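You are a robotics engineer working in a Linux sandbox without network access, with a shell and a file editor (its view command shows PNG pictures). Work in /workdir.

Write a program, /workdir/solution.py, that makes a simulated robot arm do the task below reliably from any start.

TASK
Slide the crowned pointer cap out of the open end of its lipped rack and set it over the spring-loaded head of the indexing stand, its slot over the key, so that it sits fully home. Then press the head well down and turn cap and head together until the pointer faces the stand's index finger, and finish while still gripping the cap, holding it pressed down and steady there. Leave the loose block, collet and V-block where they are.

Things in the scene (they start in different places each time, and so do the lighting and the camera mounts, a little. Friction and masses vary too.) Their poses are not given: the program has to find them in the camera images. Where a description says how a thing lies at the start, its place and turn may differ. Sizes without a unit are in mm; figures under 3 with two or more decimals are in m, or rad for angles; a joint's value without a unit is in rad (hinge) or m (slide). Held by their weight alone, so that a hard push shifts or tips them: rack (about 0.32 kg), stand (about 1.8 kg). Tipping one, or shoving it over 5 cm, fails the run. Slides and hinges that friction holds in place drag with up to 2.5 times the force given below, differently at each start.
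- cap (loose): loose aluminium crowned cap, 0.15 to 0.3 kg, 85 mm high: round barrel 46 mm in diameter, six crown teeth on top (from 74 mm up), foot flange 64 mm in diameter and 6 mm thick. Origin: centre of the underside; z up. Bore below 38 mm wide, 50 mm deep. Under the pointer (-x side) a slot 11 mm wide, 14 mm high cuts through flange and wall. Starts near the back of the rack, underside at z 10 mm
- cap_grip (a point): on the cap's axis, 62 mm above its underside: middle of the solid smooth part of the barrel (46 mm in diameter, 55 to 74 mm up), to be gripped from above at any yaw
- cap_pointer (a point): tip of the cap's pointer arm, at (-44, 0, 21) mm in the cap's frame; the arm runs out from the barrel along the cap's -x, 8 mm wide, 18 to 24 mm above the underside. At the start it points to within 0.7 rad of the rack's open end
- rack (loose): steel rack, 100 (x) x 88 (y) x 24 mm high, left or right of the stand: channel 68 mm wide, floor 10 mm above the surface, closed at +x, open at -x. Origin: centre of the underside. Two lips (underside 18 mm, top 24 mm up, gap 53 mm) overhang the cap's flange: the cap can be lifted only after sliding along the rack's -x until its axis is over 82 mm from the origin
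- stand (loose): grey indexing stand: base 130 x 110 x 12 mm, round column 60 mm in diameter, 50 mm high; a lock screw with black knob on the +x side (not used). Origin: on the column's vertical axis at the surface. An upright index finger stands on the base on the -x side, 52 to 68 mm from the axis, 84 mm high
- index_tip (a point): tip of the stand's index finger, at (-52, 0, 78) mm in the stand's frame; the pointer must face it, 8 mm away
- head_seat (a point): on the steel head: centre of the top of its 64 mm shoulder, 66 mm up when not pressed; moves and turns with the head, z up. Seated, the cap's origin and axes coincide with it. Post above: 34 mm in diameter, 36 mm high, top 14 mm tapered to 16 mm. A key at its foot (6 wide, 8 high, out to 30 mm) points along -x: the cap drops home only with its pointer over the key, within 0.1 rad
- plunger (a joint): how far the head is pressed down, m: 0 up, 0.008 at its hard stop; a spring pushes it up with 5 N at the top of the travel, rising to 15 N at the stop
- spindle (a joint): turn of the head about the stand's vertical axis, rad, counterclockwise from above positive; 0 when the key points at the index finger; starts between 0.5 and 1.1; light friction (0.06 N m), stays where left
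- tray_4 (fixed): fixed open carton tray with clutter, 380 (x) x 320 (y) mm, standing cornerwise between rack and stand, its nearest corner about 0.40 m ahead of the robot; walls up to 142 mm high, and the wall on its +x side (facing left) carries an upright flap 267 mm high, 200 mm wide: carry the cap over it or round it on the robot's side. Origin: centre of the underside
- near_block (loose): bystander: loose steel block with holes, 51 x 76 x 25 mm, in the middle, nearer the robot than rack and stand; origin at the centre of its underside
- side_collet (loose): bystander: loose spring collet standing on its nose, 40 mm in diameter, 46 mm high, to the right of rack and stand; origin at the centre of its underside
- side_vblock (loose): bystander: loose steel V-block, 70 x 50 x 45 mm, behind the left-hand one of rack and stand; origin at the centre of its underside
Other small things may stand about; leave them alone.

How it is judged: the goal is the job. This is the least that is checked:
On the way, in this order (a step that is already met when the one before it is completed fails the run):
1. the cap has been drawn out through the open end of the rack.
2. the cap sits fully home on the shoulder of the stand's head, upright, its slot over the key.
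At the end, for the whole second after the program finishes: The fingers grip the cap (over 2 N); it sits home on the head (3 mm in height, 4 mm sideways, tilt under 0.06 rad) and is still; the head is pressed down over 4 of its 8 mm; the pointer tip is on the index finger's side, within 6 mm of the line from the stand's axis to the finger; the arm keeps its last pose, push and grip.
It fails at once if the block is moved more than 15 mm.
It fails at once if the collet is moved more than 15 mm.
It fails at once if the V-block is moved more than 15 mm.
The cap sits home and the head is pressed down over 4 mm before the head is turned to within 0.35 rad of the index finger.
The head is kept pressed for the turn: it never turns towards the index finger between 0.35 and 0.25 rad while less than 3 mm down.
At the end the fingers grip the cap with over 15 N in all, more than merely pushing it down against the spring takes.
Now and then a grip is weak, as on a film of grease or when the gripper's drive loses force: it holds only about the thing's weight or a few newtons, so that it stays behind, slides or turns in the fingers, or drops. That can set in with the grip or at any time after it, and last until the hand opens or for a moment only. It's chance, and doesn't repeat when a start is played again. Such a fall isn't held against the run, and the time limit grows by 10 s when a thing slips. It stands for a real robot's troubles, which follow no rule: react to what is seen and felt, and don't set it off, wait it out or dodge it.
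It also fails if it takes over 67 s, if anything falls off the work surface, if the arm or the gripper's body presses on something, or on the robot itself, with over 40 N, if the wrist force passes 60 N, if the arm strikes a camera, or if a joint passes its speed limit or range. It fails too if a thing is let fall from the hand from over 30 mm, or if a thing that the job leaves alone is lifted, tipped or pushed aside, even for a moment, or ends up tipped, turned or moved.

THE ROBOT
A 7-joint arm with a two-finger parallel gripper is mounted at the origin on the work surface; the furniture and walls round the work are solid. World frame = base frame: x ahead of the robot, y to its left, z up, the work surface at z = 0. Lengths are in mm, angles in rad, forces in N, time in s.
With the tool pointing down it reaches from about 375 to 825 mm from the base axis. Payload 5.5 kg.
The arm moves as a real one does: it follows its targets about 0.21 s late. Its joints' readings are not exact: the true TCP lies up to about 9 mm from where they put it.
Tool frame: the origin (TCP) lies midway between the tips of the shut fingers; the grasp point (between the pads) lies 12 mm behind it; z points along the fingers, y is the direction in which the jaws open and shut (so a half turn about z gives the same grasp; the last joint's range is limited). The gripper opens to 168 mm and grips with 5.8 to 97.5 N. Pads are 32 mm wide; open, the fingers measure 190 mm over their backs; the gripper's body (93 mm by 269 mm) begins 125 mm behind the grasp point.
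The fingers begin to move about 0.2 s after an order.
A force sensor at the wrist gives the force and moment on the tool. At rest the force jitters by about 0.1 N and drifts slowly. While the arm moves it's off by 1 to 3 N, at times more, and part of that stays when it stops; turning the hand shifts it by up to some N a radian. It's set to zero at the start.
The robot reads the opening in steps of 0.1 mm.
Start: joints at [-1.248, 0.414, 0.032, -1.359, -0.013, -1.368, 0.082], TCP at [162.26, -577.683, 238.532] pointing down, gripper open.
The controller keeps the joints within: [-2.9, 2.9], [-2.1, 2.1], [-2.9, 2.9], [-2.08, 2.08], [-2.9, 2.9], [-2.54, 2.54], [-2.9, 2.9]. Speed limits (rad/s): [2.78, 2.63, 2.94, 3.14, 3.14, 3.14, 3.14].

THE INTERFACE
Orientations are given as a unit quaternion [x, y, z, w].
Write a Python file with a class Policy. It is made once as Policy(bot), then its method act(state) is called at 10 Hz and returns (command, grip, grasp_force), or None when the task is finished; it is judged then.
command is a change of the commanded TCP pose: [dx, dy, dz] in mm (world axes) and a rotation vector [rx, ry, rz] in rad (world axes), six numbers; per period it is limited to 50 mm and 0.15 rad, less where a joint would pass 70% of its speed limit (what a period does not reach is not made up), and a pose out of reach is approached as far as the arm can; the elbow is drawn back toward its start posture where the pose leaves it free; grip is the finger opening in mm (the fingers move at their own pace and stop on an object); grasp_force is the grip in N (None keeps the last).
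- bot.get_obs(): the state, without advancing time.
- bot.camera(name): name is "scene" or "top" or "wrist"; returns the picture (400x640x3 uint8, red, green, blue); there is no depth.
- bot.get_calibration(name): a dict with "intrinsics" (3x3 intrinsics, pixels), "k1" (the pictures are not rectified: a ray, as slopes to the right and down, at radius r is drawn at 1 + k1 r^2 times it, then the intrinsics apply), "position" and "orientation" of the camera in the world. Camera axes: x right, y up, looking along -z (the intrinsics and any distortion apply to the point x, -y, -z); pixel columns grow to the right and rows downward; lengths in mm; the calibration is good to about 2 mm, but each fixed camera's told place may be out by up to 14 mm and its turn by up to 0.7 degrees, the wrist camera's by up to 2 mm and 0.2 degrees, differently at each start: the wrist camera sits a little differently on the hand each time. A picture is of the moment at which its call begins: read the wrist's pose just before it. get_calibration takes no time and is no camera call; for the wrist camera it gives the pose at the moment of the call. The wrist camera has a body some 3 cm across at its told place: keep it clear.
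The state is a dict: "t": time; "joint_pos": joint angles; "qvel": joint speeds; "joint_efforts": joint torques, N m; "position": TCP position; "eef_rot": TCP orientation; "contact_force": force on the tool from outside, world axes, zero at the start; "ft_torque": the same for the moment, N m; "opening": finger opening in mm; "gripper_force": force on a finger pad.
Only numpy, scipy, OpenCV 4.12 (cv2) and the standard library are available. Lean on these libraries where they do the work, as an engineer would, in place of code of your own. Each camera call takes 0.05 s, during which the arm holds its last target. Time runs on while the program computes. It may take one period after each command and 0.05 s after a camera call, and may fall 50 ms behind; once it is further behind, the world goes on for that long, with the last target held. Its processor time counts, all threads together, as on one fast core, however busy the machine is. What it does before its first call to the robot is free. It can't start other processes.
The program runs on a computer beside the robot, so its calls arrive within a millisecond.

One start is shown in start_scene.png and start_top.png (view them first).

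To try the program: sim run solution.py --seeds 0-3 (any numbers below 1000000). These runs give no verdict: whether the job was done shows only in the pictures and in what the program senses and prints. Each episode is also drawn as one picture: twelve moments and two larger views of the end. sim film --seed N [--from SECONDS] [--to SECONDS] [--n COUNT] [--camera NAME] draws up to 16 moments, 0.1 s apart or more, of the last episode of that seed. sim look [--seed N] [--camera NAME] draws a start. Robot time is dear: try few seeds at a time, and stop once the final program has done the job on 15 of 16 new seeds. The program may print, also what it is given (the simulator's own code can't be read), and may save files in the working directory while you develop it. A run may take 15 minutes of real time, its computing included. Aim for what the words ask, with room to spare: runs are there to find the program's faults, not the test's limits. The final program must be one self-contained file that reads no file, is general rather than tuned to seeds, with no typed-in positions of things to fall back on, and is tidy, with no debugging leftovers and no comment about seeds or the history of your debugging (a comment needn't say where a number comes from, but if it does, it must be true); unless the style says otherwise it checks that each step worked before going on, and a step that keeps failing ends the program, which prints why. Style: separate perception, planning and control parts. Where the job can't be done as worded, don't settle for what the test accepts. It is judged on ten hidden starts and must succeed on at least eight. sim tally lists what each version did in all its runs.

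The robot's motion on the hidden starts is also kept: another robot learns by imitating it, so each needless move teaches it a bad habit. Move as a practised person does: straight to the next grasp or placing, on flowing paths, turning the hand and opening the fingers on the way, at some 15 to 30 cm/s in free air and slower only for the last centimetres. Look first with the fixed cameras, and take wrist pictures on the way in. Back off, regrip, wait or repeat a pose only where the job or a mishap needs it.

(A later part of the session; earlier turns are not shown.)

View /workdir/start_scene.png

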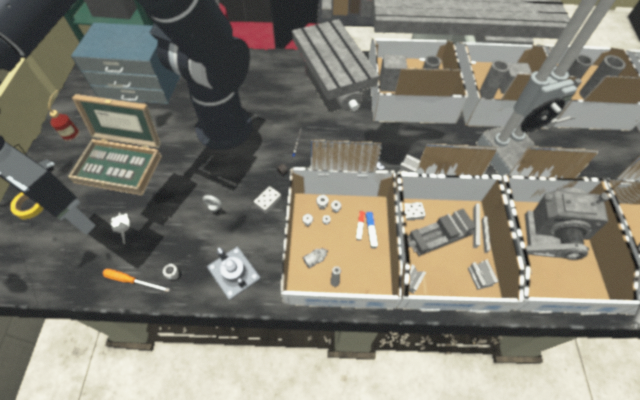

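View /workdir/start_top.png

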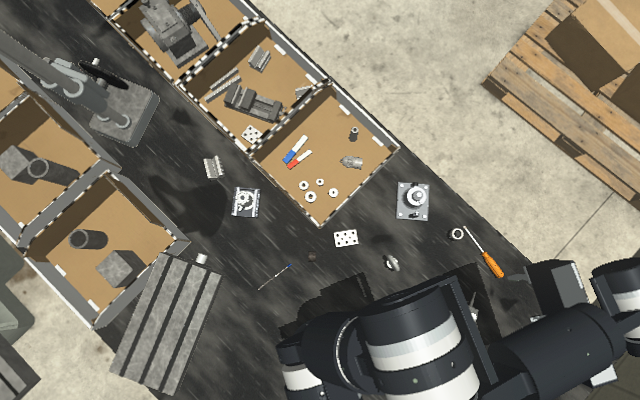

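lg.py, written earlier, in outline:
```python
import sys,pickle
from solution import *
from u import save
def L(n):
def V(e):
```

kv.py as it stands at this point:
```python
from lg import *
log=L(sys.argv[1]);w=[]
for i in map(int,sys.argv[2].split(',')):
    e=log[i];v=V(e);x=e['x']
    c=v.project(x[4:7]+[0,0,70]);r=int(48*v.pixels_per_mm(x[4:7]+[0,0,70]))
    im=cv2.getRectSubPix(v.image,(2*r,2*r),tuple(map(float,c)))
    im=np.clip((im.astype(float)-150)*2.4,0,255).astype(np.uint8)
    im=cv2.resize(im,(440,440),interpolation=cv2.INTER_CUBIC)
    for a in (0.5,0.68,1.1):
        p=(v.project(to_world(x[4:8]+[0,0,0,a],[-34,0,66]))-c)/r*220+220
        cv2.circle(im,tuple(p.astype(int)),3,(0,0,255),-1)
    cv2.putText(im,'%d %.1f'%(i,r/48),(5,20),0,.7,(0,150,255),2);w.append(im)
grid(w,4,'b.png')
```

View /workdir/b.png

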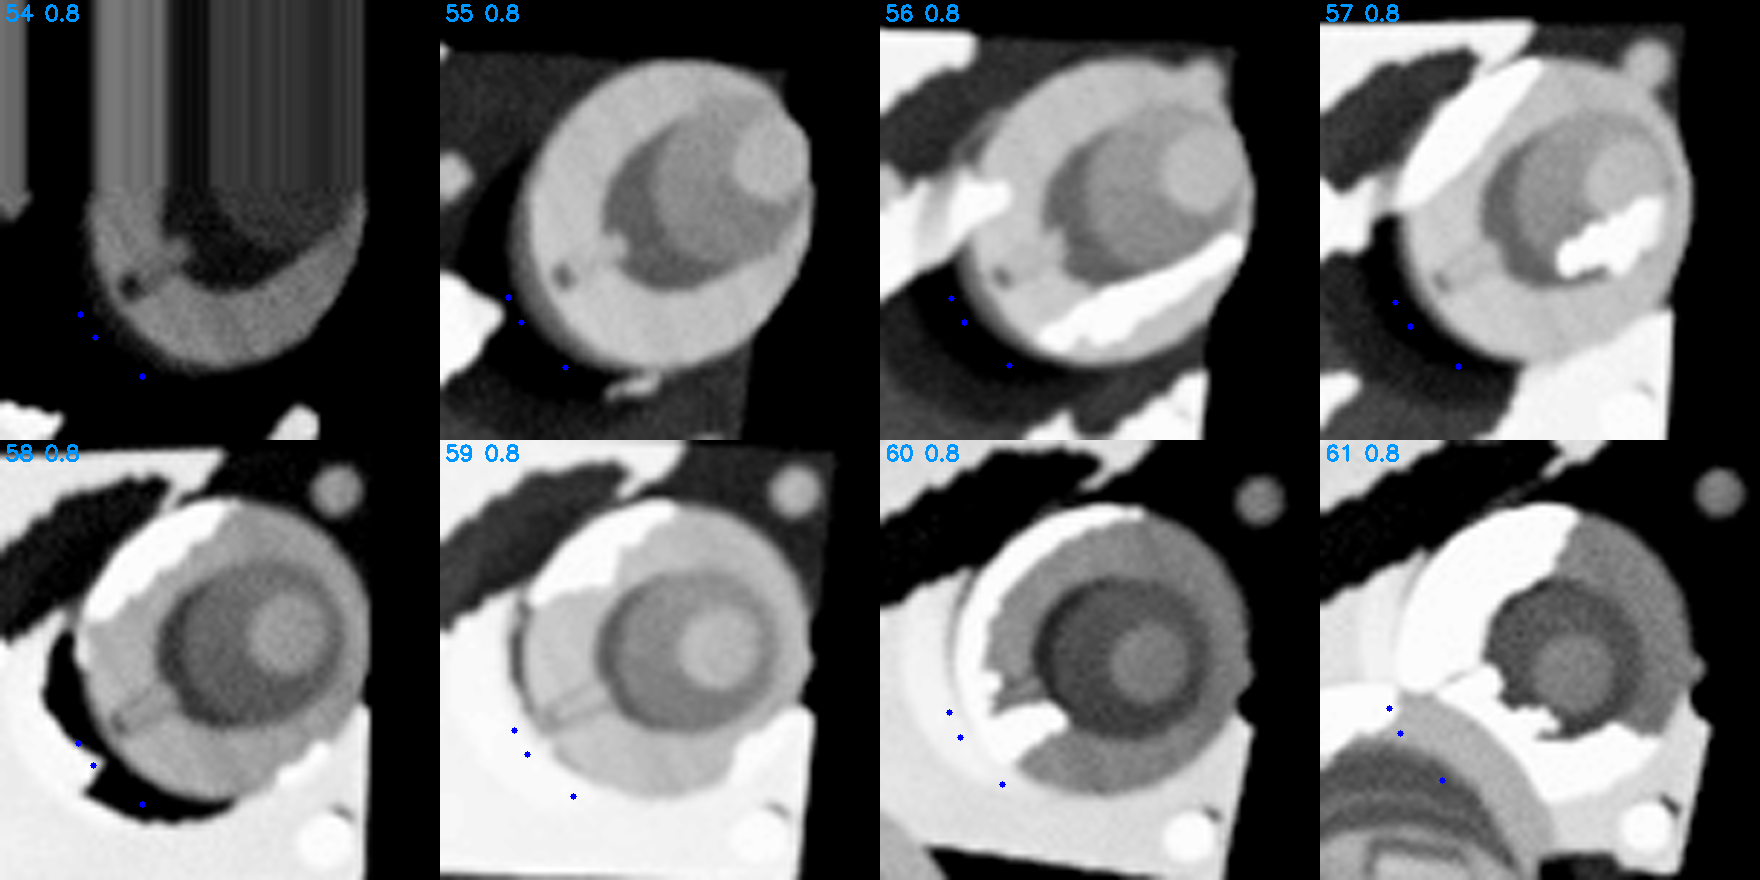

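```bash
cd /workdir; for r in 32468 31936; do python3 lg.py $r 0 30| grep -A40 -m1 -B3 press | cut -c1-150; done; ls d/r*.pkl | wc -l; cat t1.py | sed -n '/def draw/,/if __name__/p'
```

```text
84 12.89 seat/foll h 543.0 -315.4 134.0 0.70 |e -0.1 0.3 -5.3 |F 2.6 -1.9 -1.6 |o45.2 g80 |S 541.6 -313.9 -0.0 0.35 k0.97 |H -0.3 1.7 -61.5 0.63 (-0.0
85 13.04 seat/foll h 542.8 -315.3 131.1 0.70 |e 0.1 0.3 -4.3 |F 1.6 -1.9 -2.3 |o45.2 g80 |S 541.6 -313.9 -0.1 0.35 k0.97 |H -0.3 1.7 -61.5 0.63 (-0.0 
86 13.19 seat/foll h 542.6 -315.2 128.6 0.70 |e 0.3 0.2 -3.5 |F 1.9 -1.6 -1.7 |o45.2 g80 |S 541.6 -313.8 -0.2 0.35 k0.97 |H -0.2 1.7 -61.5 0.63 (-0.0 
87 13.34 press h 542.7 -315.2 126.4 0.70 |e 0.2 0.3 -2.7 |F 2.1 -1.3 3.3 |o45.2 g80 |S 541.7 -313.8 -0.2 0.35 k0.97 |H -0.2 1.7 -61.5 0.63 (0.0 1.7 -6
88 13.49 press h 542.7 -315.2 125.1 0.70 |e 0.2 0.3 -2.0 |F 1.8 -0.9 5.2 |o45.2 g80 |S 541.6 -313.8 -0.3 0.35 k0.97 |H -0.2 1.7 -61.5 0.63 (-0.0 1.7 -
89 13.64 press h 542.8 -315.2 124.4 0.70 |e 0.1 0.3 -2.0 |F 1.3 -1.0 6.1 |o45.2 g80 |S 541.7 -313.8 -0.4 0.35 k0.97 |H -0.2 1.7 -61.5 0.63 (0.0 1.8 -6
90 13.79 press h 542.8 -315.3 123.6 0.70 |e 0.1 0.3 -1.7 |F 1.0 -0.9 6.8 |o45.2 g80 |S 541.7 -313.8 -0.4 0.35 k0.97 |H -0.2 1.7 -61.5 0.63 (0.1 1.8 -6
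91 13.94 press h 542.9 -315.3 122.9 0.70 |e 0.1 0.3 -1.2 |F 1.0 -0.6 7.7 |o45.2 g80 |S 541.7 -313.8 -0.4 0.35 k0.97 |H -0.2 1.7 -61.5 0.63 (-0.0 1.7 -
92 14.09 turn_to_i h 542.9 -315.3 122.5 0.70 |e 0.0 0.3 -0.9 |F 0.9 -0.6 8.2 |o45.2 g80 |S 541.7 -313.8 -0.4 0.35 k0.97 |H -0.2 1.7 -61.5 0.63 (-0.0 1
93 14.24 turn_to_i h 543.0 -315.3 122.2 0.69 |e -0.1 0.3 -0.9 |F 1.2 -0.9 8.3 |o45.2 g80 |S 541.7 -313.7 -0.4 0.35 k0.97 |H -0.2 1.7 -61.5 0.63 (0.0 1
94 14.39 turn_to_i h 543.2 -315.4 122.1 0.68 |e -0.5 0.3 -0.9 |F 1.0 -0.8 8.5 |o45.2 g80 |S 541.7 -313.7 -0.4 0.35 k0.97 |H -0.2 1.7 -61.5 0.63 (0.0 1
95 14.54 turn_to_i h 543.6 -315.8 121.8 0.65 |e -1.0 0.6 -0.7 |F 1.4 -1.0 8.9 |o45.2 g80 |S 541.7 -313.7 -0.5 0.35 k0.97 |H -0.2 1.7 -61.5 0.63 (-0.1 
96 14.69 turn_to_i h 543.4 -316.7 121.4 0.58 |e -0.9 1.6 -0.4 |F 3.3 1.2 8.8 |o45.2 g80 |S 541.7 -313.6 -0.5 0.35 k0.97 |H -0.2 1.7 -61.5 0.63 (-0.1 1
97 14.84 turn_to_i h 543.4 -316.6 121.4 0.49 |e -1.0 1.6 -0.6 |F 4.5 2.3 8.6 |o45.2 g80 |S 541.7 -313.4 -0.5 0.35 k0.97 |H -0.2 1.7 -61.5 0.63 (-0.3 1
98 14.99 turn_to_i h 543.4 -316.4 121.3 0.39 |e -1.1 1.6 -0.5 |F 4.3 1.7 9.1 |o45.2 g80 |S 541.8 -313.2 -0.5 0.35 k0.97 |H -0.2 1.7 -61.5 0.63 (-0.2 1
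99 15.14 turn_to_i h 543.2 -316.2 121.1 0.30 |e -1.0 1.6 -0.3 |F 4.8 0.8 9.5 |o45.2 g80 |S 541.9 -312.9 -0.5 0.35 k0.97 |H -0.2 1.7 -61.5 0.63 (-0.2 1
100 15.29 turn_to_i h 543.2 -316.0 121.1 0.20 |e -1.0 1.6 -0.4 |F 3.4 2.7 8.8 |o45.2 g80 |S 542.0 -312.6 -0.6 0.35 k0.97 |H -0.2 1.7 -61.5 0.63 (-0.2 
101 15.44 turn_to_i h 543.1 -315.7 121.2 0.10 |e -1.0 1.7 -0.1 |F 3.1 3.1 10.7 |o45.2 g80 |S 542.1 -312.3 -0.6 0.35 k0.97 |H -0.2 1.7 -61.5 0.63 (-0.3
102 15.59 turn_to_i h 543.1 -315.5 121.7 0.01 |e -1.0 1.6 -0.7 |F 3.1 2.2 9.3 |o45.2 g80 |S 542.2 -312.1 -0.7 0.35 k0.97 |H -0.2 1.7 -61.5 0.63 (-0.4 
103 15.74 turn_to_i h 543.1 -315.2 122.6 -0.09 |e -0.9 1.7 -2.0 |F 1.9 2.1 8.1 |o45.2 g80 |S 542.4 -311.8 -0.7 0.35 k0.97 |H -0.2 1.7 -61.5 0.62 (-0.4
104 15.89 turn_to_i h 543.2 -314.9 123.8 -0.18 |e -1.1 1.4 -3.2 |F 1.8 1.9 6.2 |o45.2 g80 |S 542.6 -311.6 -0.8 0.35 k0.97 |H -0.2 1.7 -61.5 0.63 (-0.5
105 16.04 press h 543.5 -314.7 123.6 -0.22 |e -0.7 1.5 -3.7 |F 2.7 0.1 7.2 |o45.2 g80 |S 542.8 -311.4 -0.8 0.35 k0.97 |H -0.2 1.7 -61.5 0.63 (-0.4 1.7
106 16.19 turn_to_i h 543.2 -314.5 121.3 -0.20 |e -0.4 1.4 -1.2 |F 2.1 -3.9 9.5 |o45.2 g80 |S 542.9 -311.3 -0.9 0.35 k0.97 |H -0.2 1.7 -61.5 0.63 (-0.
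107 16.34 turn_to_i h 543.1 -314.5 120.6 -0.19 |e -0.3 1.4 -0.2 |F 1.6 -2.9 10.1 |o45.2 g80 |S 542.9 -311.3 -0.9 0.35 k0.97 |H -0.2 1.7 -61.5 0.63 (-0
108 16.49 turn_to_i h 543.2 -314.4 120.7 -0.19 |e -0.4 1.4 -0.2 |F 1.6 -3.1 10.2 |o45.2 g80 |S 543.0 -311.3 -1.0 0.35 k0.97 |H -0.2 1.7 -61.5 0.63 (-0
109 16.64 turn_to_i h 543.1 -314.7 120.8 -0.22 |e -0.4 1.8 0.0 |F 3.6 1.1 10.8 |o45.2 g80 |S 543.0 -311.2 -1.0 0.35 k0.97 |H -0.3 1.7 -61.5 0.63 (-0.5
110 16.79 turn_to_i h 543.0 -314.8 120.6 -0.25 |e -0.2 1.8 0.2 |F 4.6 3.2 10.5 |o45.2 g80 |S 543.0 -311.2 -1.1 0.35 k0.97 |H -0.3 1.7 -61.5 0.63 (-0.6
111 16.94 turn_to_i h 542.7 -315.1 120.9 -0.27 |e 0.1 2.2 -0.1 |F 4.3 2.5 10.1 |o45.2 g80 |S 543.1 -311.2 -1.1 0.35 k0.97 |H -0.3 1.7 -61.5 0.63 (-0.4
112 17.09  h 543.0 -314.7 121.2 -0.28 |e -0.3 1.7 -0.4 |F 0.9 -4.4 9.6 |o45.2 g80 |S 543.1 -311.3 -1.1 0.35 k0.97 |H -0.3 1.7 -61.5 0.63 (-0.3 1.6 -61
82 12.64 seat/foll h 537.3 -354.7 137.6 0.41 |e -0.1 0.5 -5.4 |F -2.6 -1.2 -1.9 |o45.2 g80 |S 535.9 -352.3 2.4 -0.15 k1.10 |H -0.4 2.2 -61.8 0.55 (-0.
83 12.79 seat/foll h 537.2 -354.5 134.4 0.41 |e 0.0 0.3 -4.1 |F -1.8 -0.7 -2.2 |o45.2 g80 |S 535.9 -352.3 2.3 -0.15 k1.10 |H -0.4 2.2 -61.8 0.55 (-0.2
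84 12.94 seat/foll h 537.1 -354.4 131.6 0.40 |e 0.1 0.3 -3.1 |F -0.8 -1.5 -2.1 |o45.2 g80 |S 536.0 -352.2 2.1 -0.15 k1.10 |H -0.4 2.2 -61.8 0.55 (-0.2
85 13.09 press h 537.2 -354.4 130.2 0.40 |e 0.0 0.3 -3.4 |F -1.6 -0.8 2.5 |o45.2 g80 |S 536.0 -352.2 2.0 -0.15 k1.10 |H -0.4 2.2 -61.8 0.55 (-0.2 2.1 
86 13.24 press h 537.3 -354.4 129.3 0.40 |e -0.0 0.3 -3.8 |F -2.0 -0.6 3.6 |o45.2 g80 |S 536.0 -352.2 1.9 -0.15 k1.10 |H -0.4 2.2 -61.8 0.55 (-0.2 2.2
87 13.39 press h 537.3 -354.4 127.8 0.40 |e -0.1 0.3 -3.5 |F -2.7 -0.1 4.6 |o45.2 g80 |S 536.0 -352.2 1.8 -0.15 k1.10 |H -0.4 2.2 -61.8 0.55 (-0.2 2.1
88 13.54 press h 537.3 -354.4 126.4 0.40 |e -0.1 0.4 -2.6 |F -2.8 0.2 6.3 |o45.2 g80 |S 536.0 -352.2 1.8 -0.15 k1.10 |H -0.4 2.2 -61.8 0.55 (-0.2 2.1 
89 13.69 press h 537.4 -354.4 125.4 0.40 |e -0.1 0.4 -1.9 |F -3.0 0.2 7.6 |o45.2 g80 |S 536.1 -352.2 1.7 -0.15 k1.10 |H -0.4 2.2 -61.8 0.55 (-0.2 2.2 
90 13.84 turn_to_i h 537.4 -354.4 124.9 0.40 |e -0.2 0.4 -1.5 |F -3.0 0.2 8.5 |o45.2 g80 |S 536.1 -352.2 1.6 -0.15 k1.10 |H -0.4 2.2 -61.8 0.55 (-0.2 
91 13.99 turn_to_i h 537.5 -354.4 124.6 0.40 |e -0.3 0.3 -1.4 |F -3.0 0.4 8.5 |o45.2 g80 |S 536.1 -352.2 1.6 -0.15 k1.10 |H -0.3 2.2 -61.8 0.55 (-0.2 
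92 14.14 turn_to_i h 537.7 -354.5 124.4 0.39 |e -0.6 0.4 -1.5 |F -2.1 0.2 8.3 |o45.2 g80 |S 536.1 -352.1 1.6 -0.15 k1.10 |H -0.4 2.2 -61.8 0.55 (-0.8 
93 14.29 turn_to_i h 538.0 -355.0 124.0 0.36 |e -1.0 0.8 -1.1 |F -1.5 -0.7 9.5 |o45.2 g80 |S 536.1 -352.1 1.5 -0.15 k1.10 |H -0.4 2.2 -61.8 0.55 (-1.0
94 14.44 turn_to_i h 537.9 -355.8 123.6 0.29 |e -1.1 1.6 -0.6 |F -0.9 1.6 10.2 |o45.2 g80 |S 536.2 -352.1 1.5 -0.15 k1.10 |H -0.4 2.2 -61.8 0.55 (-0.9
95 14.59 turn_to_i h 537.7 -356.1 123.7 0.19 |e -0.9 2.1 -0.9 |F 0.7 0.9 9.1 |o45.2 g80 |S 536.3 -351.9 1.5 -0.15 k1.10 |H -0.4 2.2 -61.8 0.55 (-0.7 2
96 14.74 turn_to_i h 537.7 -356.0 123.8 0.10 |e -1.0 2.1 -1.0 |F 1.0 0.2 9.4 |o45.2 g80 |S 536.5 -351.6 1.4 -0.15 k1.10 |H -0.5 2.2 -61.8 0.55 (-0.7 2
97 14.89 turn_to_i h 537.7 -355.8 124.1 0.00 |e -1.0 2.2 -1.2 |F 0.7 1.6 9.9 |o45.2 g80 |S 536.7 -351.4 1.4 -0.15 k1.10 |H -0.5 2.2 -61.8 0.55 (-0.4 2
98 15.04 turn_to_i h 537.8 -355.7 124.7 -0.09 |e -1.0 2.3 -2.1 |F 1.1 1.2 8.7 |o45.2 g80 |S 536.9 -351.2 1.4 -0.15 k1.10 |H -0.5 2.2 -61.8 0.55 (-0.5 
99 15.19 turn_to_i h 537.8 -355.5 125.8 -0.19 |e -1.1 2.1 -3.2 |F 1.0 2.5 6.9 |o45.2 g80 |S 537.3 -351.0 1.4 -0.15 k1.10 |H -0.5 2.2 -61.8 0.55 (-0.5 
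100 15.34 press h 537.9 -355.2 126.1 -0.25 |e -0.3 2.1 -4.3 |F -0.4 -2.3 7.4 |o45.2 g80 |S 537.5 -350.8 1.4 -0.15 k1.10 |H -0.5 2.2 -61.8 0.55 (-0.4 2
101 15.49 turn_to_i h 537.5 -354.7 123.6 -0.22 |e 0.1 1.8 -1.4 |F -1.1 -4.1 10.2 |o45.2 g80 |S 537.6 -350.6 1.3 -0.15 k1.10 |H -0.5 2.2 -61.8 0.55 (-0
102 15.64 turn_to_i h 537.6 -354.6 122.7 -0.20 |e 0.0 1.8 -0.3 |F -1.8 -3.3 10.9 |o45.2 g80 |S 537.7 -350.6 1.2 -0.15 k1.10 |H -0.4 2.2 -61.8 0.55 (-0
103 15.79 turn_to_i h 537.7 -354.5 122.8 -0.21 |e -0.3 1.7 -0.2 |F -1.8 -3.3 10.9 |o45.2 g80 |S 537.7 -350.6 1.2 -0.15 k1.10 |H -0.4 2.2 -61.8 0.55 (-
104 15.94 turn_to_i h 537.7 -354.8 122.9 -0.24 |e -0.5 2.0 0.1 |F -1.8 -4.4 11.3 |o45.2 g80 |S 537.7 -350.6 1.2 -0.15 k1.10 |H -0.4 2.2 -61.8 0.55 (-0
105 16.09 turn_to_i h 538.3 -354.6 123.6 -0.31 |e -1.2 1.9 -0.6 |F -1.7 -2.3 10.1 |o45.2 g80 |S 537.8 -350.6 1.2 -0.15 k1.10 |H -0.4 2.2 -61.8 0.55 (-
106 16.24 turn_to_i h 538.3 -354.8 125.7 -0.40 |e -1.2 2.2 -3.4 |F 0.2 -1.8 7.2 |o45.2 g80 |S 538.0 -350.5 1.2 -0.15 k1.10 |H -0.4 2.2 -61.8 0.55 (-0.
107 16.39 turn_to_i h 538.0 -354.5 125.8 -0.50 |e -0.7 2.1 -3.9 |F 0.9 -1.5 7.4 |o45.2 g80 |S 538.4 -350.4 1.1 -0.15 k1.10 |H -0.4 2.2 -61.8 0.55 (-0.
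108 16.54 turn_to_i h 537.3 -354.1 124.5 -0.58 |e 0.2 1.8 -2.9 |F 1.1 -2.2 8.3 |o45.2 g80 |S 538.7 -350.3 1.0 -0.15 k1.10 |H -0.5 2.2 -61.8 0.55 (-0.7
109 16.69 turn_to_i h 537.1 -353.3 123.5 -0.65 |e 0.8 1.2 -1.5 |F -1.6 -5.0 10.6 |o45.2 g80 |S 539.0 -350.2 1.0 -0.15 k1.10 |H -0.5 2.2 -61.8 0.55 (-0
110 16.84 turn_to_i h 537.1 -353.5 123.4 -0.68 |e 0.8 1.3 -1.4 |F 0.6 -1.3 10.1 |o45.2 g80 |S 539.2 -350.1 0.9 -0.15 k1.10 |H -0.5 2.2 -61.8 0.55 (-0.
111 16.99 turn_to_i h 537.3 -353.6 123.3 -0.69 |e 0.9 1.6 -0.9 |F -0.9 -1.9 11.0 |o45.2 g80 |S 539.3 -350.1 0.8 -0.15 k1.10 |H -0.5 2.2 -61.8 0.55 (-0
112 17.14 turn_to_i h 537.5 -353.4 122.2 -0.70 |e 0.8 1.3 0.7 |F -1.9 -4.0 15.8 |o45.2 g80 |S 539.4 -350.0 0.8 -0.15 k1.10 |H -0.5 2.2 -61.8 0.55 (-0.
113 17.29 turn_to_i h 537.6 -353.4 122.3 -0.70 |e 0.8 1.3 0.8 |F -2.8 -4.4 11.3 |o45.2 g80 |S 539.4 -350.0 0.7 -0.15 k1.10 |H -0.5 2.2 -61.8 0.55 (-0.
114 17.44 turn_to_i h 537.6 -353.4 122.7 -0.70 |e 0.8 1.4 0.5 |F -3.1 -4.7 10.7 |o45.2 g80 |S 539.5 -350.0 0.7 -0.15 k1.10 |H -0.5 2.2 -61.8 0.55 (-0.
115 17.59 turn_to_i h 537.6 -353.3 123.0 -0.70 |e 0.8 1.3 0.2 |F -2.4 -5.1 10.7 |o45.2 g80 |S 539.5 -350.0 0.7 -0.15 k1.10 |H -0.5 2.2 -61.8 0.55 (-0.
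116 17.74  h 537.6 -353.3 123.0 -0.70 |e 0.8 1.3 0.1 |F -2.7 -4.7 10.4 |o45.2 g80 |S 539.5 -350.0 0.6 -0.15 k1.10 |H -0.5 2.2 -61.8 0.55 (-0.6 2.3 -61
26
def draw(v,items,P,r=70,txt='',n=480):
    u=v.project(P);h=r*v.pixels_per_mm(P);s=2*h/n
    o=cv2.warpAffine(v.image,np.array([[s,0,u[0]-h],[0,s,u[1]-h]]),(n,n),flags=cv2.INTER_CUBIC|cv2.WARP_INVERSE_MAP)
    for (m,p),col in zip(items,[(255,0,0),(0,200,0),(0,80,255),(255,0,255)]):
        _,px,nr,se=v.edges(m,p)
        for q,a in zip((px[se]-u+h)/s,nr[se]):
            cv2.line(o,tuple(q.round().astype(int)),tuple((q+3*a).round().astype(int)),col,1);cv2.circle(o,tuple(q.round().astype(int)),1,col,-1)
    cv2.putText(o,txt,(5,20),0,.6,(255,160,0),2);return o
def grid(w,k,name):
    w=list(w)
    while len(w)%k:w.append(w[0]*0)
    save(name,np.vstack([np.hstack(w[i:i+k]) for i in range(0,len(w),k)]))
if __name__=='__main__':
```

```bash
cd /workdir; cat > jq.py <<'E'
from lg import *
for n in sys.argv[1:]:
    log=L(n);print(n,log[-1]['target'][4])
    for i,e in enumerate(log):
        if e['note'][:4] in('turn','pres'):
            st=e['st'];print(i,e['note'][:5],'z%.1f t%.1f'%(e['hand'][2],e['target'][2]),'yaw %.2f'%e['hand'][3],np.round(np.array(st['qvel'])*100).astype(int),np.round(st['joint_efforts'],1),'%.1f'%st['contact_force'][2])
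E
python3 jq.py 32468 31936; cat > zr.py <<'E'
from lg import *
import glob,os
for p in sorted(glob.glob('d/r*.pkl'),key=os.path.getmtime):
    log=L(p[3:-4]);t=[e for e in log if e['note'].startswith('turn')]
    if t:
        z=np.array([e['hand'][2] for e in t]);print(p,'lean %.2f'%t[0]['target'][4],np.round(z-z[0],1))
E
python3 zr.py
```

```text
32468 0.09999999999999971
87 press z126.4 t123.8 yaw 0.70 [-3  0  5 -3 -3  3  2] [ -17.9 -106.5    6.7   15.4   -4.3    4.     0.6] 3.3
88 press z125.1 t123.1 yaw 0.70 [-3 -2  5 -3 -3  3  2] [ -17.8 -103.9    6.8   15.5   -4.2    4.1    0.6] 5.2
89 press z124.4 t122.4 yaw 0.70 [-3 -1  5 -2 -3  2  2] [ -17.8 -100.6    7.1   15.6   -4.2    4.2    0.6] 6.1
90 press z123.6 t121.9 yaw 0.70 [-3 -1  5 -2 -3  2  2] [ -17.7 -101.4    7.2   15.3   -4.2    4.3    0.5] 6.8
91 press z122.9 t121.7 yaw 0.70 [-3 -1  5 -2 -3  1  2] [ -17.7 -101.1    7.3   15.1   -4.2    4.4    0.6] 7.7
92 turn_ z122.5 t121.5 yaw 0.70 [-3 -1  4 -2 -3  1  2] [ -17.7 -100.8    7.4   15.    -4.2    4.4    0.6] 8.2
93 turn_ z122.2 t121.3 yaw 0.69 [-3 -1  4 -1 -3  1  3] [ -17.  -100.3    7.    14.7   -4.1    4.3    0.6] 8.3
94 turn_ z122.1 t121.2 yaw 0.68 [ 0 -1  1 -2 -1  3 17] [ -11.3 -100.4    2.4   13.5   -4.     4.1    0.7] 8.5
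95 turn_ z121.8 t121.1 yaw 0.65 [ 1 -1 -1 -4  0  6 40] [ 26.  -99.5 -24.4  12.5  -2.    3.9   0.8] 8.9
96 turn_ z121.4 t121.0 yaw 0.58 [  9  -1 -11  -5   5   8  60] [ 26.7 -99.  -29.   12.2   1.6   3.9   0.8] 8.8
97 turn_ z121.4 t120.8 yaw 0.49 [ 11  -1 -12  -5   4   9  67] [ 18.9 -97.2 -25.6  12.3   0.6   3.7   0.8] 8.6
98 turn_ z121.3 t120.8 yaw 0.39 [ 11  -1 -12  -5   4   8  69] [ 18.8 -96.4 -26.1  12.3   0.6   3.8   0.8] 9.1
99 turn_ z121.1 t120.9 yaw 0.30 [ 11   0 -12  -4   3   8  67] [ 17.6 -96.2 -25.5  12.6   0.4   3.9   0.8] 9.5
100 turn_ z121.1 t120.7 yaw 0.20 [ 12   0 -12  -4   3   7  72] [ 21.1 -94.8 -28.   12.5   0.5   3.9   0.9] 8.8
101 turn_ z121.2 t121.1 yaw 0.10 [ 12   0 -12  -3   2   6  70] [ 16.9 -89.1 -25.7  12.8   0.4   4.1   0.8] 10.7
102 turn_ z121.7 t121.0 yaw 0.01 [ 12   0 -12  -3   1   5  71] [ 19.5 -79.2 -27.5  13.5   0.5   4.2   0.8] 9.3
103 turn_ z122.6 t120.6 yaw -0.09 [ 13   0 -12  -2   1   5  73] [ 19.4 -60.7 -27.5  14.2   0.4   4.5   0.8] 8.1
104 turn_ z123.8 t120.6 yaw -0.18 [10  0 -8 -2  0  4 57] [  9.4 -46.6 -21.   14.7  -0.1   4.8   0.7] 6.2
105 press z123.6 t119.9 yaw -0.22 [-1  0  2 -2 -2  2  0] [-34.3 -82.1  16.9  12.7  -5.5   3.7  -0.4] 7.2
106 turn_ z121.3 t120.1 yaw -0.20 [-8 -2 11 -2 -7  1 -9] [ -14.4 -100.6    3.7   11.8   -3.4    2.9   -0.4] 9.5
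107 turn_ z120.6 t120.3 yaw -0.19 [-4 -2  6 -2 -4  1  0] [-13.6 -95.9   5.7  12.1  -3.6   3.1  -0.4] 10.1
108 turn_ z120.7 t120.5 yaw -0.19 [ 0 -1  2 -1 -3  1 17] [ -9.3 -92.6   2.7  12.2  -3.3   3.2   0.7] 10.2
109 turn_ z120.8 t120.8 yaw -0.22 [ 0  0  0 -1 -1  1 30] [ 15.3 -92.5  -2.   11.7  -5.5   3.4   0.8] 10.8
110 turn_ z120.6 t120.8 yaw -0.25 [ 1  0  0 -1 -2  1 22] [ 11.3 -97.2  -3.3  11.7  -6.    3.5   0.6] 10.5
111 turn_ z120.9 t120.8 yaw -0.27 [ 0 -1  3 -1 -4  1 10] [ -2.5 -96.6   6.7  11.6  -6.1   3.5   0.6] 10.1
31936 0.09999999999999974
85 press z130.2 t126.7 yaw 0.40 [-3 -2  6 -3 -3  3  2] [ -18.2 -106.6    6.    15.7   -4.6    3.7    0.6] 2.5
86 press z129.3 t125.4 yaw 0.40 [-3 -1  6 -3 -3  3  2] [ -18.1 -102.     6.3   15.9   -4.5    4.     0.6] 3.6
87 press z127.8 t124.3 yaw 0.40 [-3 -1  6 -3 -3  3  2] [ -18.1 -103.1    6.5   15.6   -4.4    4.     0.5] 4.6
88 press z126.4 t123.8 yaw 0.40 [-3 -1  5 -2 -3  2  2] [ -18.  -102.8    6.7   15.1   -4.4    4.1    0.6] 6.3
89 press z125.4 t123.6 yaw 0.40 [-3 -1  5 -2 -3  2  2] [ -18.  -102.5    6.8   14.9   -4.4    4.1    0.6] 7.6
90 turn_ z124.9 t123.4 yaw 0.40 [-3 -1  5 -2 -3  1  2] [ -18.1 -101.7    6.9   14.7   -4.4    4.2    0.5] 8.5
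91 turn_ z124.6 t123.1 yaw 0.40 [-3 -1  4 -2 -3  1  4] [ -17.3 -101.1    6.5   14.5   -4.3    4.2    0.6] 8.5
92 turn_ z124.4 t122.9 yaw 0.39 [ 0 -1  1 -2 -1  3 18] [ -10.9 -100.7    1.9   13.5   -4.2    4.     0.7] 8.3
93 turn_ z124.0 t122.9 yaw 0.36 [ 2 -1 -1 -3  0  6 41] [ 28.4 -99.1 -24.8  12.5  -3.3   3.8   0.8] 9.5
94 turn_ z123.6 t123.1 yaw 0.29 [ 10  -1 -11  -4   0   7  62] [ 27.3 -98.8 -29.3  12.3   1.6   3.6   0.8] 10.2
95 turn_ z123.7 t122.8 yaw 0.19 [ 12   0 -13  -4   3   8  69] [ 19.6 -97.5 -25.5  12.1   0.9   3.2   0.8] 9.1
96 turn_ z123.8 t122.8 yaw 0.10 [ 12   0 -13  -3   3   7  71] [ 19.7 -94.7 -25.8  12.1   1.    3.3   0.8] 9.4
97 turn_ z124.1 t122.9 yaw 0.00 [ 12   0 -12  -3   2   6  69] [ 18.3 -86.8 -25.   12.6   1.    3.3   0.8] 9.9
98 turn_ z124.7 t122.6 yaw -0.09 [ 13   0 -12  -3   2   5  73] [ 22.  -71.9 -27.3  13.    1.2   3.4   0.8] 8.7
99 turn_ z125.8 t122.6 yaw -0.19 [ 13   0 -12  -2   1   5  71] [ 17.8 -50.5 -24.6  13.9   1.1   3.7   0.8] 6.9
100 press z126.1 t121.7 yaw -0.25 [-2  0  2 -2 -1  2 -2] [-37.5 -84.1  19.1  11.9  -4.2   2.6  -0.8] 7.4
101 turn_ z123.6 t122.2 yaw -0.22 [ -9  -2  13  -2  -7   1 -12] [ -11.3 -100.9    4.2   11.8   -2.6    2.4   -0.4] 10.2
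102 turn_ z122.7 t122.4 yaw -0.20 [-4 -2  6 -1 -4  1  0] [-11.7 -98.1   6.7  11.9  -2.8   2.7  -0.4] 10.9
103 turn_ z122.8 t122.7 yaw -0.21 [ 0 -1  2 -1 -3  1 19] [ -7.2 -94.6   3.6  11.8  -2.5   2.7   0.8] 10.9
104 turn_ z122.9 t123.0 yaw -0.24 [ 3  0  0 -1 -2  2 43] [ 32.1 -90.4 -20.8  11.8  -3.    2.8   0.9] 11.3
105 turn_ z123.6 t123.0 yaw -0.31 [ 11   0 -10   0   0   2  65] [ 31.2 -67.3 -26.8  12.5  -1.7   2.7   0.9] 10.1
106 turn_ z125.7 t122.3 yaw -0.40 [ 13   1 -12   0   0   2  71] [ 22.  -40.9 -22.8  14.7  -0.5   2.8   0.8] 7.2
107 turn_ z125.8 t121.9 yaw -0.50 [ 13   4 -12   0   0   2  72] [ 21.  -44.3 -23.8  18.    0.6   2.4   0.8] 7.4
108 turn_ z124.5 t121.7 yaw -0.58 [10  3 -9  0  0  2 60] [ 15.1 -50.5 -19.6  20.9   0.7   2.1   0.7] 8.3
109 turn_ z123.5 t122.0 yaw -0.65 [ 4  2 -3  0  0  0 36] [ 10.7 -55.4 -13.2  20.9  -2.3   2.5   0.6] 10.6
110 turn_ z123.4 t122.0 yaw -0.68 [ 0  0  0  0 -2  0 16] [  7.1 -63.1  -0.1  17.5  -4.1   3.    0.6] 10.1
111 turn_ z123.3 t122.4 yaw -0.69 [ 0  0  5  0 -7  0  7] [-19.1 -86.    9.1  11.2  -3.4   3.4   0.6] 11.0
112 turn_ z122.2 t123.0 yaw -0.70 [-3 -1  5 -1 -5  0  5] [ -16.5 -102.9    9.8   11.9   -1.9    2.9    0.7] 15.8
113 turn_ z122.3 t123.2 yaw -0.70 [-3 -2  6 -2 -4  0  4] [-15.  -98.8   9.9  12.5  -1.9   3.    0.7] 11.3
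114 turn_ z122.7 t123.2 yaw -0.70 [-4 -2  6 -1 -4  0  3] [-14.6 -97.8  10.   12.4  -1.8   3.    0.6] 10.7
115 turn_ z123.0 t123.2 yaw -0.70 [-3 -2  5 -1 -4  0  3] [-14.4 -97.6  10.1  12.2  -1.8   3.4   0.7] 10.7
d/r33830.pkl lean 0.20 [ 0.  -0.8 -1.  -1.  -0.8 -1.  -1.3 -1.4 -1.5 -1.7 -2.  -2.1 -1.8]
d/r31570.pkl lean 0.00 [ 0.  -0.7 -1.1 -1.1 -0.9 -1.2 -1.6 -1.6 -1.6 -1.6 -1.6 -1.7 -1.7 -1.8 -1.8]
d/r33001.pkl lean 0.00 [ 0.  -0.2 -0.4 -0.5 -0.6 -0.7 -0.8 -1.  -1.1 -1.3 -1.4 -1.4]
d/r31016.pkl lean 0.00 [ 0.  -1.1 -1.8 -1.8 -1.2 -0.9 -1.1 -1.4 -1.6 -1.8 -1.8]
d/r31146.pkl lean -0.05 [ 0.  -0.1 -0.2 -0.3 -0.4 -0.5 -0.6 -0.6 -0.7 -0.7 -0.7 -0.7 -0.8 -0.7 -0.6 -0.6]
d/r33453.pkl lean 0.00 [ 0.  -0.9 -1.4 -1.4 -0.9 -0.7 -0.9 -0.9 -1.  -1.  -1.  -1.  -1.2 -1.2 -1.5]
d/r32398.pkl lean -0.10 [ 0.  -0.5 -0.7 -0.9 -1.5 -1.7 -1.7 -1.7 -1.5 -1.1 -0.6 -0.1 -0.7 -1.5]
d/r31184.pkl lean 0.30 [ 0.  -0.1 -0.3 -0.1 -0.1 -0.5 -0.8 -0.8 -0.9 -1.4 -1.6 -1.1]
d/r30802.pkl lean 0.00 [ 0.  -0.8 -0.9 -0.8 -0.4 -0.2 -0.2 -0.5 -0.7 -0.8 -0.9 -0.9]
d/r31003.pkl lean 0.00 [ 0.  -0.1 -0.2 -0.2 -0.3 -0.4 -0.6 -0.8 -0.9 -1.  -1.  -1.1 -1.1 -1.1]
d/r33510.pkl lean 0.00 [ 0.  -0.2 -0.3 -0.4 -0.5 -0.7 -1.  -1.2 -1.3 -1.4 -1.4 -1.3 -1.3]
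d/r31413.pkl lean -0.15 [ 0.  -0.2 -0.8 -1.4 -1.3 -1.4 -1.6 -1.6 -1.6 -1.7 -1.8 -1.8 -1.9 -2.1 -2.1 -1.7]
d/r32753.pkl lean 0.10 [ 0.  -0.  -0.2 -0.5 -0.7 -0.6 -0.5 -0.6 -0.7 -0.9 -1.  -1.1 -1.2 -1.3 -1.1 -0.5]
d/r30305.pkl lean -0.10 [ 0.  -0.1 -0.2 -0.3 -0.2 -0.2 -0.4 -0.6 -0.7 -0.9 -1.2 -1.4 -1.6 -1.4]
d/r30819.pkl lean 0.10 [ 0.  -0.4 -0.5 -0.6 -0.6 -0.7 -0.7 -0.6 -0.5 -0.5 -0.6 -0.7 -1.  -1.2 -1.2]
d/r32047.pkl lean 0.25 [ 0.  -0.4 -1.  -1.  -0.9 -1.  -1.2 -1.3 -1.4 -1.6 -2.1 -2.2 -2.1 -1.8]
d/r32468.pkl lean 0.10 [ 0.  -0.2 -0.4 -0.7 -1.1 -1.1 -1.2 -1.3 -1.4 -1.3 -0.8  0.2  1.3 -1.2 -1.9 -1.8 -1.7 -1.9 -1.5]
d/r31936.pkl lean 0.10 [ 0.  -0.3 -0.5 -0.8 -1.2 -1.1 -1.  -0.8 -0.2  0.9 -1.3 -2.2 -2.  -2.  -1.2  0.8  0.9 -0.3 -1.3 -1.5 -1.6 -2.6 -2.5 -2.1 -1.9]
d/r33380.pkl lean 0.00 [ 0.  -0.8 -1.3 -1.3 -0.8 -0.6 -0.7 -0.9 -0.9 -0.9 -0.9]
d/r34170.pkl lean 0.00 [ 0.  -0.6 -1.1 -1.2 -1.2 -1.2 -1.2 -1.2 -1.2 -1.2 -1.  -1. ]
d/r33208.pkl lean 0.10 [ 0.  -0.4 -0.6 -0.8 -0.8 -0.9 -1.1 -1.4 -1.5 -1.5 -1.4 -1.4 -1.3]
d/r31719.pkl lean 0.00 [ 0.  -0.4 -0.6 -1.2 -2.2 -2.5 -2.3 -2.1 -1.8 -1.5 -1.5 -1.5]
d/r32981.pkl lean 0.00 [ 0.  -0.4 -0.6 -0.7 -0.8 -1.  -1.3 -1.4 -1.4 -1.3]
d/r31452.pkl lean 0.00 [ 0.  -0.8 -1.2 -1.2 -1.6 -1.7 -1.6 -1.7 -1.6 -1.6 -1.5 -1.3 -1.2 -1.2]
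```

```bash
cd /workdir; cat > kv.py <<'E'
from lg import *
w=[]
for n,ii,a in [(34170,(54,55,56,57,58,59),0.6),(33208,None,None),(33380,None,None),(31452,None,None)]:
    log=L(n)
    if ii is None:
        ii=[i for i in range(1,len(log)) if (log[i]['ks']!=log[i-1]['ks']).any()];ii=[ii[int(k)] for k in np.linspace(0,len(ii)*.7,6)]
    for i in ii:
        e=log[i];v=V(e);x=e['x'];S=fit_pose(v,STAND,x[4:8],[5,5,6,.1]).pose
        k=x[7]+a if a else log[-1]['key']
        c=to_world(np.r_[S[:3],k],[-22,0,70]);px=v.project(c).astype(int);roi=v.grey[max(px[1]-12,0):px[1]+12,max(px[0]-12,0):px[0]+12]
        lo,hi=np.percentile(roi,[5,90]);v.image=np.clip((v.image.astype(float)-lo)*230/(hi-lo+5),0,255).astype(np.uint8)
        w.append(draw(v,[(KEY,np.r_[S[:3],k])],c,22,'%d %d %.0f-%.0f'%(n,i,lo,hi),n=300))
grid(w,6,'b.png')
E
python3 kv.py
```

View /workdir/b.png

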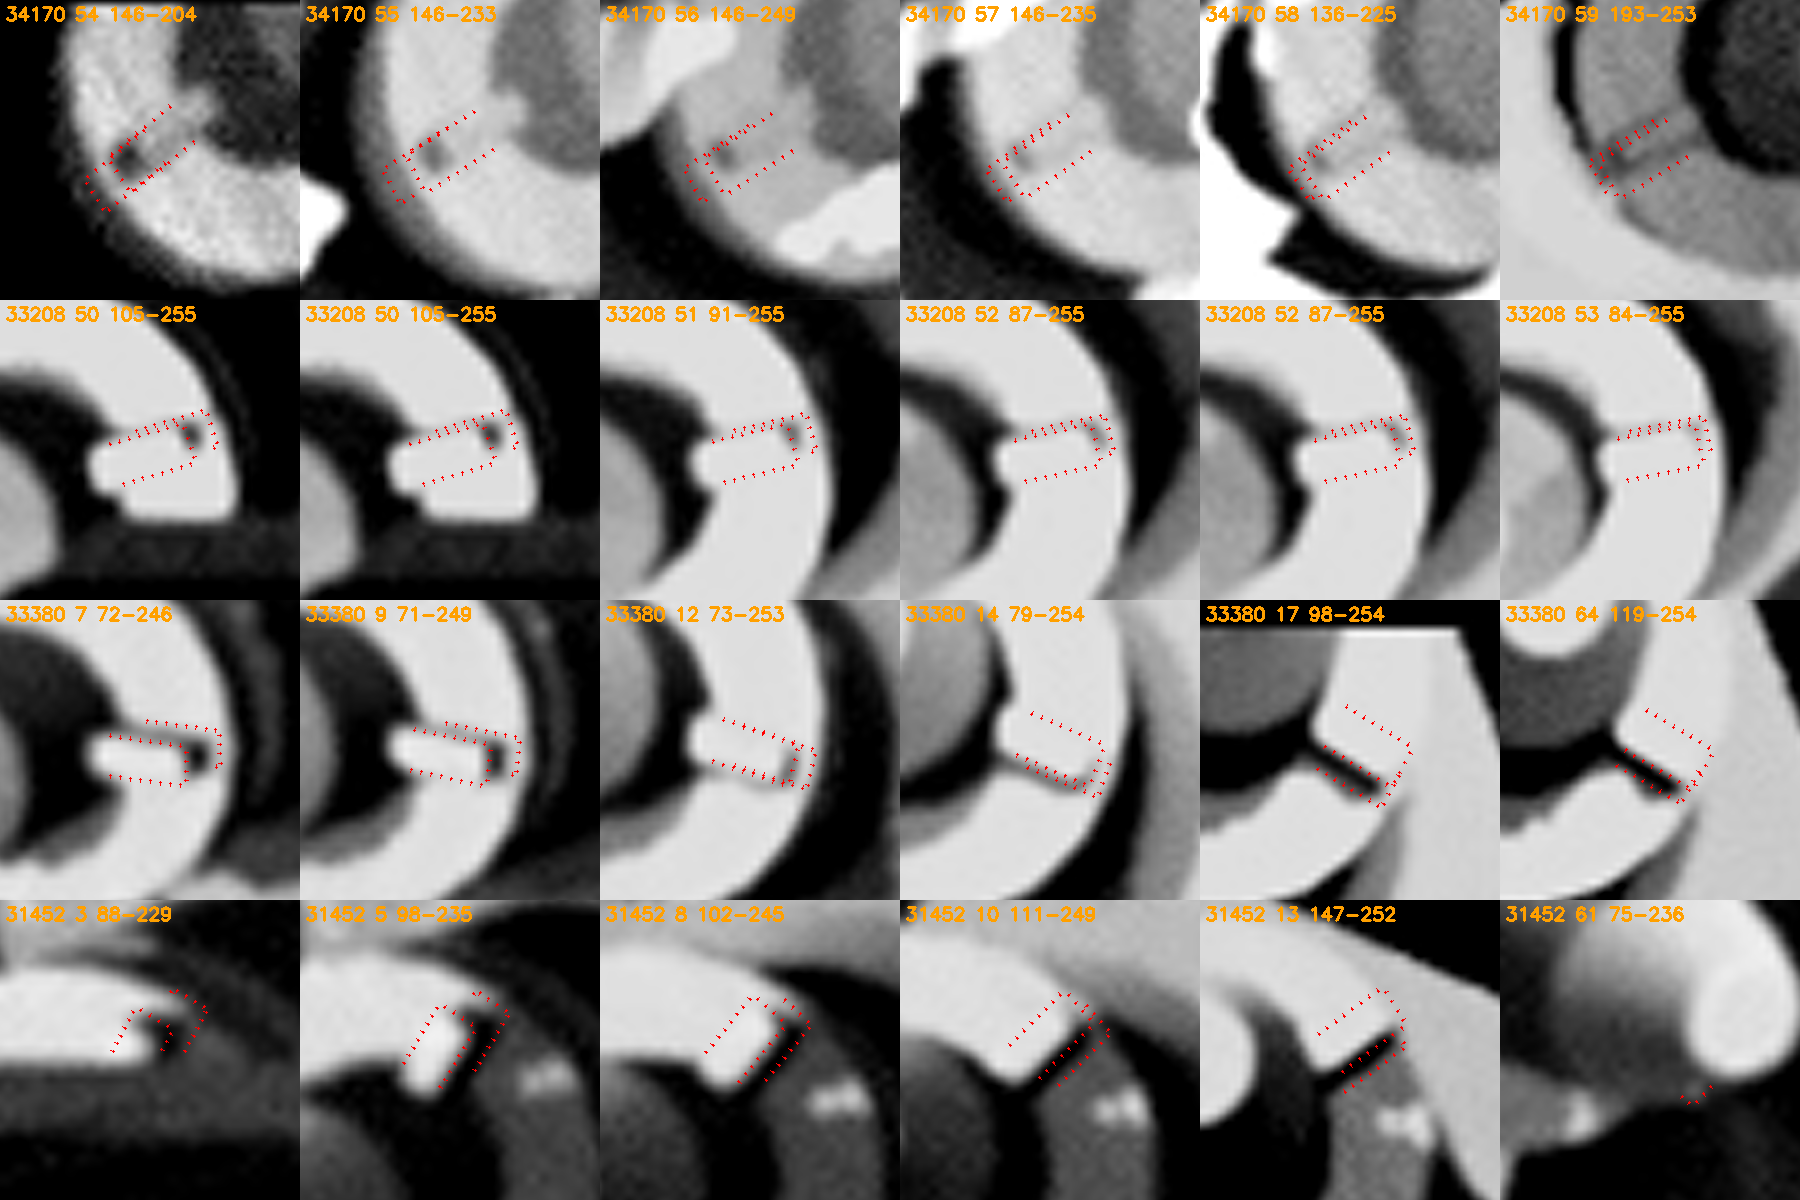

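```bash
cd /workdir; cat > kt.py <<'E'
from lg import *
import glob,os
def km(inner,x0=-17.3):
    c=lambda z,x:np.array([[x,3,z],[-30,3,z],[-30,-3,z],[x,-3,z]],float)
    e=[outline(c(74,x0),1.5,closed=False),outline(c(66,-18),1.5,closed=False,dark_inside=True)]
    if inner: e.append(outline(np.array([[x0,-2.5,74],[x0,2.5,74]]),1.5/inner,closed=False))
    return Model(np.vstack(e),KEY.solid)
VAR=[('old',KEY,[0]),('dz',KEY,[-2,0,2,4,6]),('in',km(1),[0]),('in dz',km(1),[-2,0,2,4,6]),('in2 dz',km(2),[-2,0,2,4,6])]
for p in sorted(glob.glob('d/r*.pkl'),key=os.path.getmtime):
    log=L(p[3:-4]);ang=np.arange(.4,1.21,.025);sc=np.zeros((len(VAR),len(ang)));n=0
    for i in range(1,len(log)):
        e=log[i]
        if not (e['ks']!=log[i-1]['ks']).any() or (e['note'][:4]=='seat' and e['hand'][2]<195 and abs(e['hand'][1]-e['x'][5])<60): continue
        v=V(e);x=e['x'];h=e['held'];C=x[12:16] if h is None else compose(hand_pose(e['vst']),h['pose'])
        v.obstacles=[(TRAY.solid,x[:4]),(STAND.solid,x[4:8]),(RACK.solid,x[8:12]),(CAP.solid,C)]
        S=fit_pose(v,STAND,x[4:8],[5,5,6,.1])
        if S is None: continue
        S=S.pose;n+=1
        poses=np.c_[np.tile(S[:3],(len(ang),1)),ang+log[-1]['x'][7]]
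        for k,(nm,m,dz) in enumerate(VAR):
            _,px,nr,se=v.edges(m,poses);c=S[:3]+[0,0,70]
            sc[k]+=np.max([(v.contrast(px+v.project(c+[0,0,d])-v.project(c),nr,8.)*se).mean(1) for d in dz],0)
    o=p[3:-4]+' n%2d'%n
    for k in range(len(VAR)):
        s=gaussian_filter1d(sc[k],1.);b=np.argmax(s);far=abs(ang-ang[b])>.13
        o+=' | %.2f %.2f m%.2f'%(ang[b],s[b],s[b]-s[far].max())
    t=[e for e in log if e['note'].startswith('press')]
    if t:o+=' || used %.2f'%wrap(t[0]['hand'][3]+t[0]['held']['pose'][3]-t[0]['x'][7])
    print(o)
E
python3 kt.py
```

```text
33830 n 7 | 0.85 0.89 m1.10 | 0.93 1.77 m1.51 | 0.85 1.21 m1.05 | 0.93 2.05 m1.49 | 0.93 2.35 m1.45 || used 0.85
31570 n17 | 1.13 4.27 m3.87 | 1.05 6.17 m2.88 | 1.13 4.21 m3.63 | 1.05 6.01 m2.76 | 1.05 5.85 m2.53 || used 1.11
33001 n 4 | 0.78 0.30 m0.30 | 0.83 0.83 m0.79 | 0.78 0.44 m0.30 | 0.83 0.98 m0.80 | 0.83 1.11 m0.73 || used 0.78
31016 n17 | 0.68 2.17 m2.08 | 0.63 3.90 m2.50 | 0.68 2.35 m1.96 | 0.63 4.00 m2.44 | 0.63 4.05 m2.27 || used 0.66
31146 n 8 | 1.10 2.42 m2.04 | 1.15 3.02 m1.95 | 1.10 2.65 m2.01 | 1.15 3.23 m1.87 | 1.15 3.50 m1.79 || used 1.11
33453 n20 | 1.03 4.99 m4.64 | 0.98 6.73 m4.02 | 1.00 4.94 m4.11 | 0.98 6.62 m3.78 | 0.98 6.52 m3.52 || used 1.01
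34082 n13 | 0.55 2.22 m2.57 | 0.53 3.50 m3.21 | 0.55 2.65 m2.71 | 0.53 3.86 m3.21 | 0.53 4.19 m3.09
33070 n19 | 0.98 2.14 m3.76 | 1.03 5.90 m5.66 | 0.98 3.17 m3.53 | 1.03 6.89 m5.63 | 1.03 7.73 m5.35
32398 n19 | 0.98 3.36 m3.19 | 0.98 4.16 m3.30 | 0.98 3.74 m3.03 | 0.95 4.49 m2.94 | 0.95 4.83 m2.82 || used 0.96
31184 n 5 | 0.68 0.44 m0.48 | 0.75 0.71 m0.53 | 0.68 0.59 m0.47 | 0.75 0.86 m0.56 | 0.75 1.02 m0.57 || used 0.68
30802 n25 | 0.75 4.80 m3.24 | 0.73 5.44 m1.25 | 0.75 4.99 m3.36 | 0.73 5.60 m0.97 | 0.70 5.76 m0.85 || used 0.73
31003 n 7 | 0.95 0.39 m0.70 | 1.00 1.74 m1.77 | 0.95 0.71 m0.71 | 1.00 2.01 m1.79 | 1.00 2.29 m1.72 || used 0.96
33510 n 5 | 0.78 1.05 m0.79 | 0.88 1.29 m0.25 | 0.78 1.11 m0.75 | 0.88 1.35 m0.27 | 0.88 1.45 m0.29 || used 0.77
31413 n 8 | 1.03 1.05 m1.17 | 0.95 1.92 m1.14 | 1.03 1.11 m0.94 | 0.93 2.12 m1.03 | 0.93 2.34 m1.19 || used 1.03
32753 n15 | 1.15 4.00 m2.57 | 1.05 5.57 m1.61 | 1.15 4.16 m2.56 | 1.05 5.60 m1.48 | 1.05 5.66 m1.35 || used 1.15
30305 n 8 | 0.98 0.24 m0.66 | 0.88 1.03 m0.91 | 0.95 0.25 m0.36 | 0.85 1.29 m0.86 | 0.85 1.58 m0.91 || used 0.97
30819 n 8 | 1.08 0.49 m0.90 | 1.10 1.23 m1.33 | 1.08 0.82 m0.87 | 1.10 1.57 m1.35 | 1.10 1.89 m1.26 || used 1.07
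32047 n 6 | 0.88 0.16 m0.30 | 0.88 0.44 m0.52 | 0.88 0.39 m0.28 | 0.88 0.68 m0.53 | 0.88 0.92 m0.45 || used 0.88
32468 n18 | 0.98 4.88 m3.34 | 0.90 6.46 m2.30 | 0.98 4.89 m3.19 | 0.90 6.38 m2.19 | 0.90 6.37 m2.10 || used 0.97
31936 n18 | 1.10 4.55 m3.74 | 1.00 5.42 m0.78 | 1.10 4.41 m3.22 | 0.98 5.37 m0.65 | 0.98 5.37 m0.81 || used 1.10
33380 n19 | 0.63 3.96 m4.02 | 0.63 5.73 m3.91 | 0.63 4.32 m4.11 | 0.63 5.98 m3.72 | 0.63 6.26 m3.46 || used 0.63
34170 n 8 | 0.80 0.05 m0.11 | 0.83 0.24 m0.05 | 0.83 0.27 m0.19 | 0.55 0.52 m0.08 | 0.55 0.81 m0.10 || used 0.68
33208 n 5 | 0.70 0.50 m0.86 | 0.73 1.14 m1.20 | 0.70 0.71 m0.84 | 0.73 1.35 m1.13 | 0.73 1.54 m1.05 || used 0.71
31719 n20 | 0.83 4.38 m3.64 | 0.80 6.43 m4.13 | 0.83 4.65 m3.68 | 0.80 6.49 m3.95 | 0.80 6.64 m3.70 || used 0.66
32981 n 8 | 0.53 2.61 m2.56 | 0.55 2.81 m0.13 | 0.53 2.82 m2.46 | 0.55 3.01 m0.12 | 0.55 3.29 m0.11 || used 0.53
31452 n19 | 0.98 3.20 m2.61 | 0.90 4.95 m2.67 | 0.98 3.39 m2.59 | 0.90 4.98 m2.45 | 0.90 5.04 m2.25 || used 0.97
```

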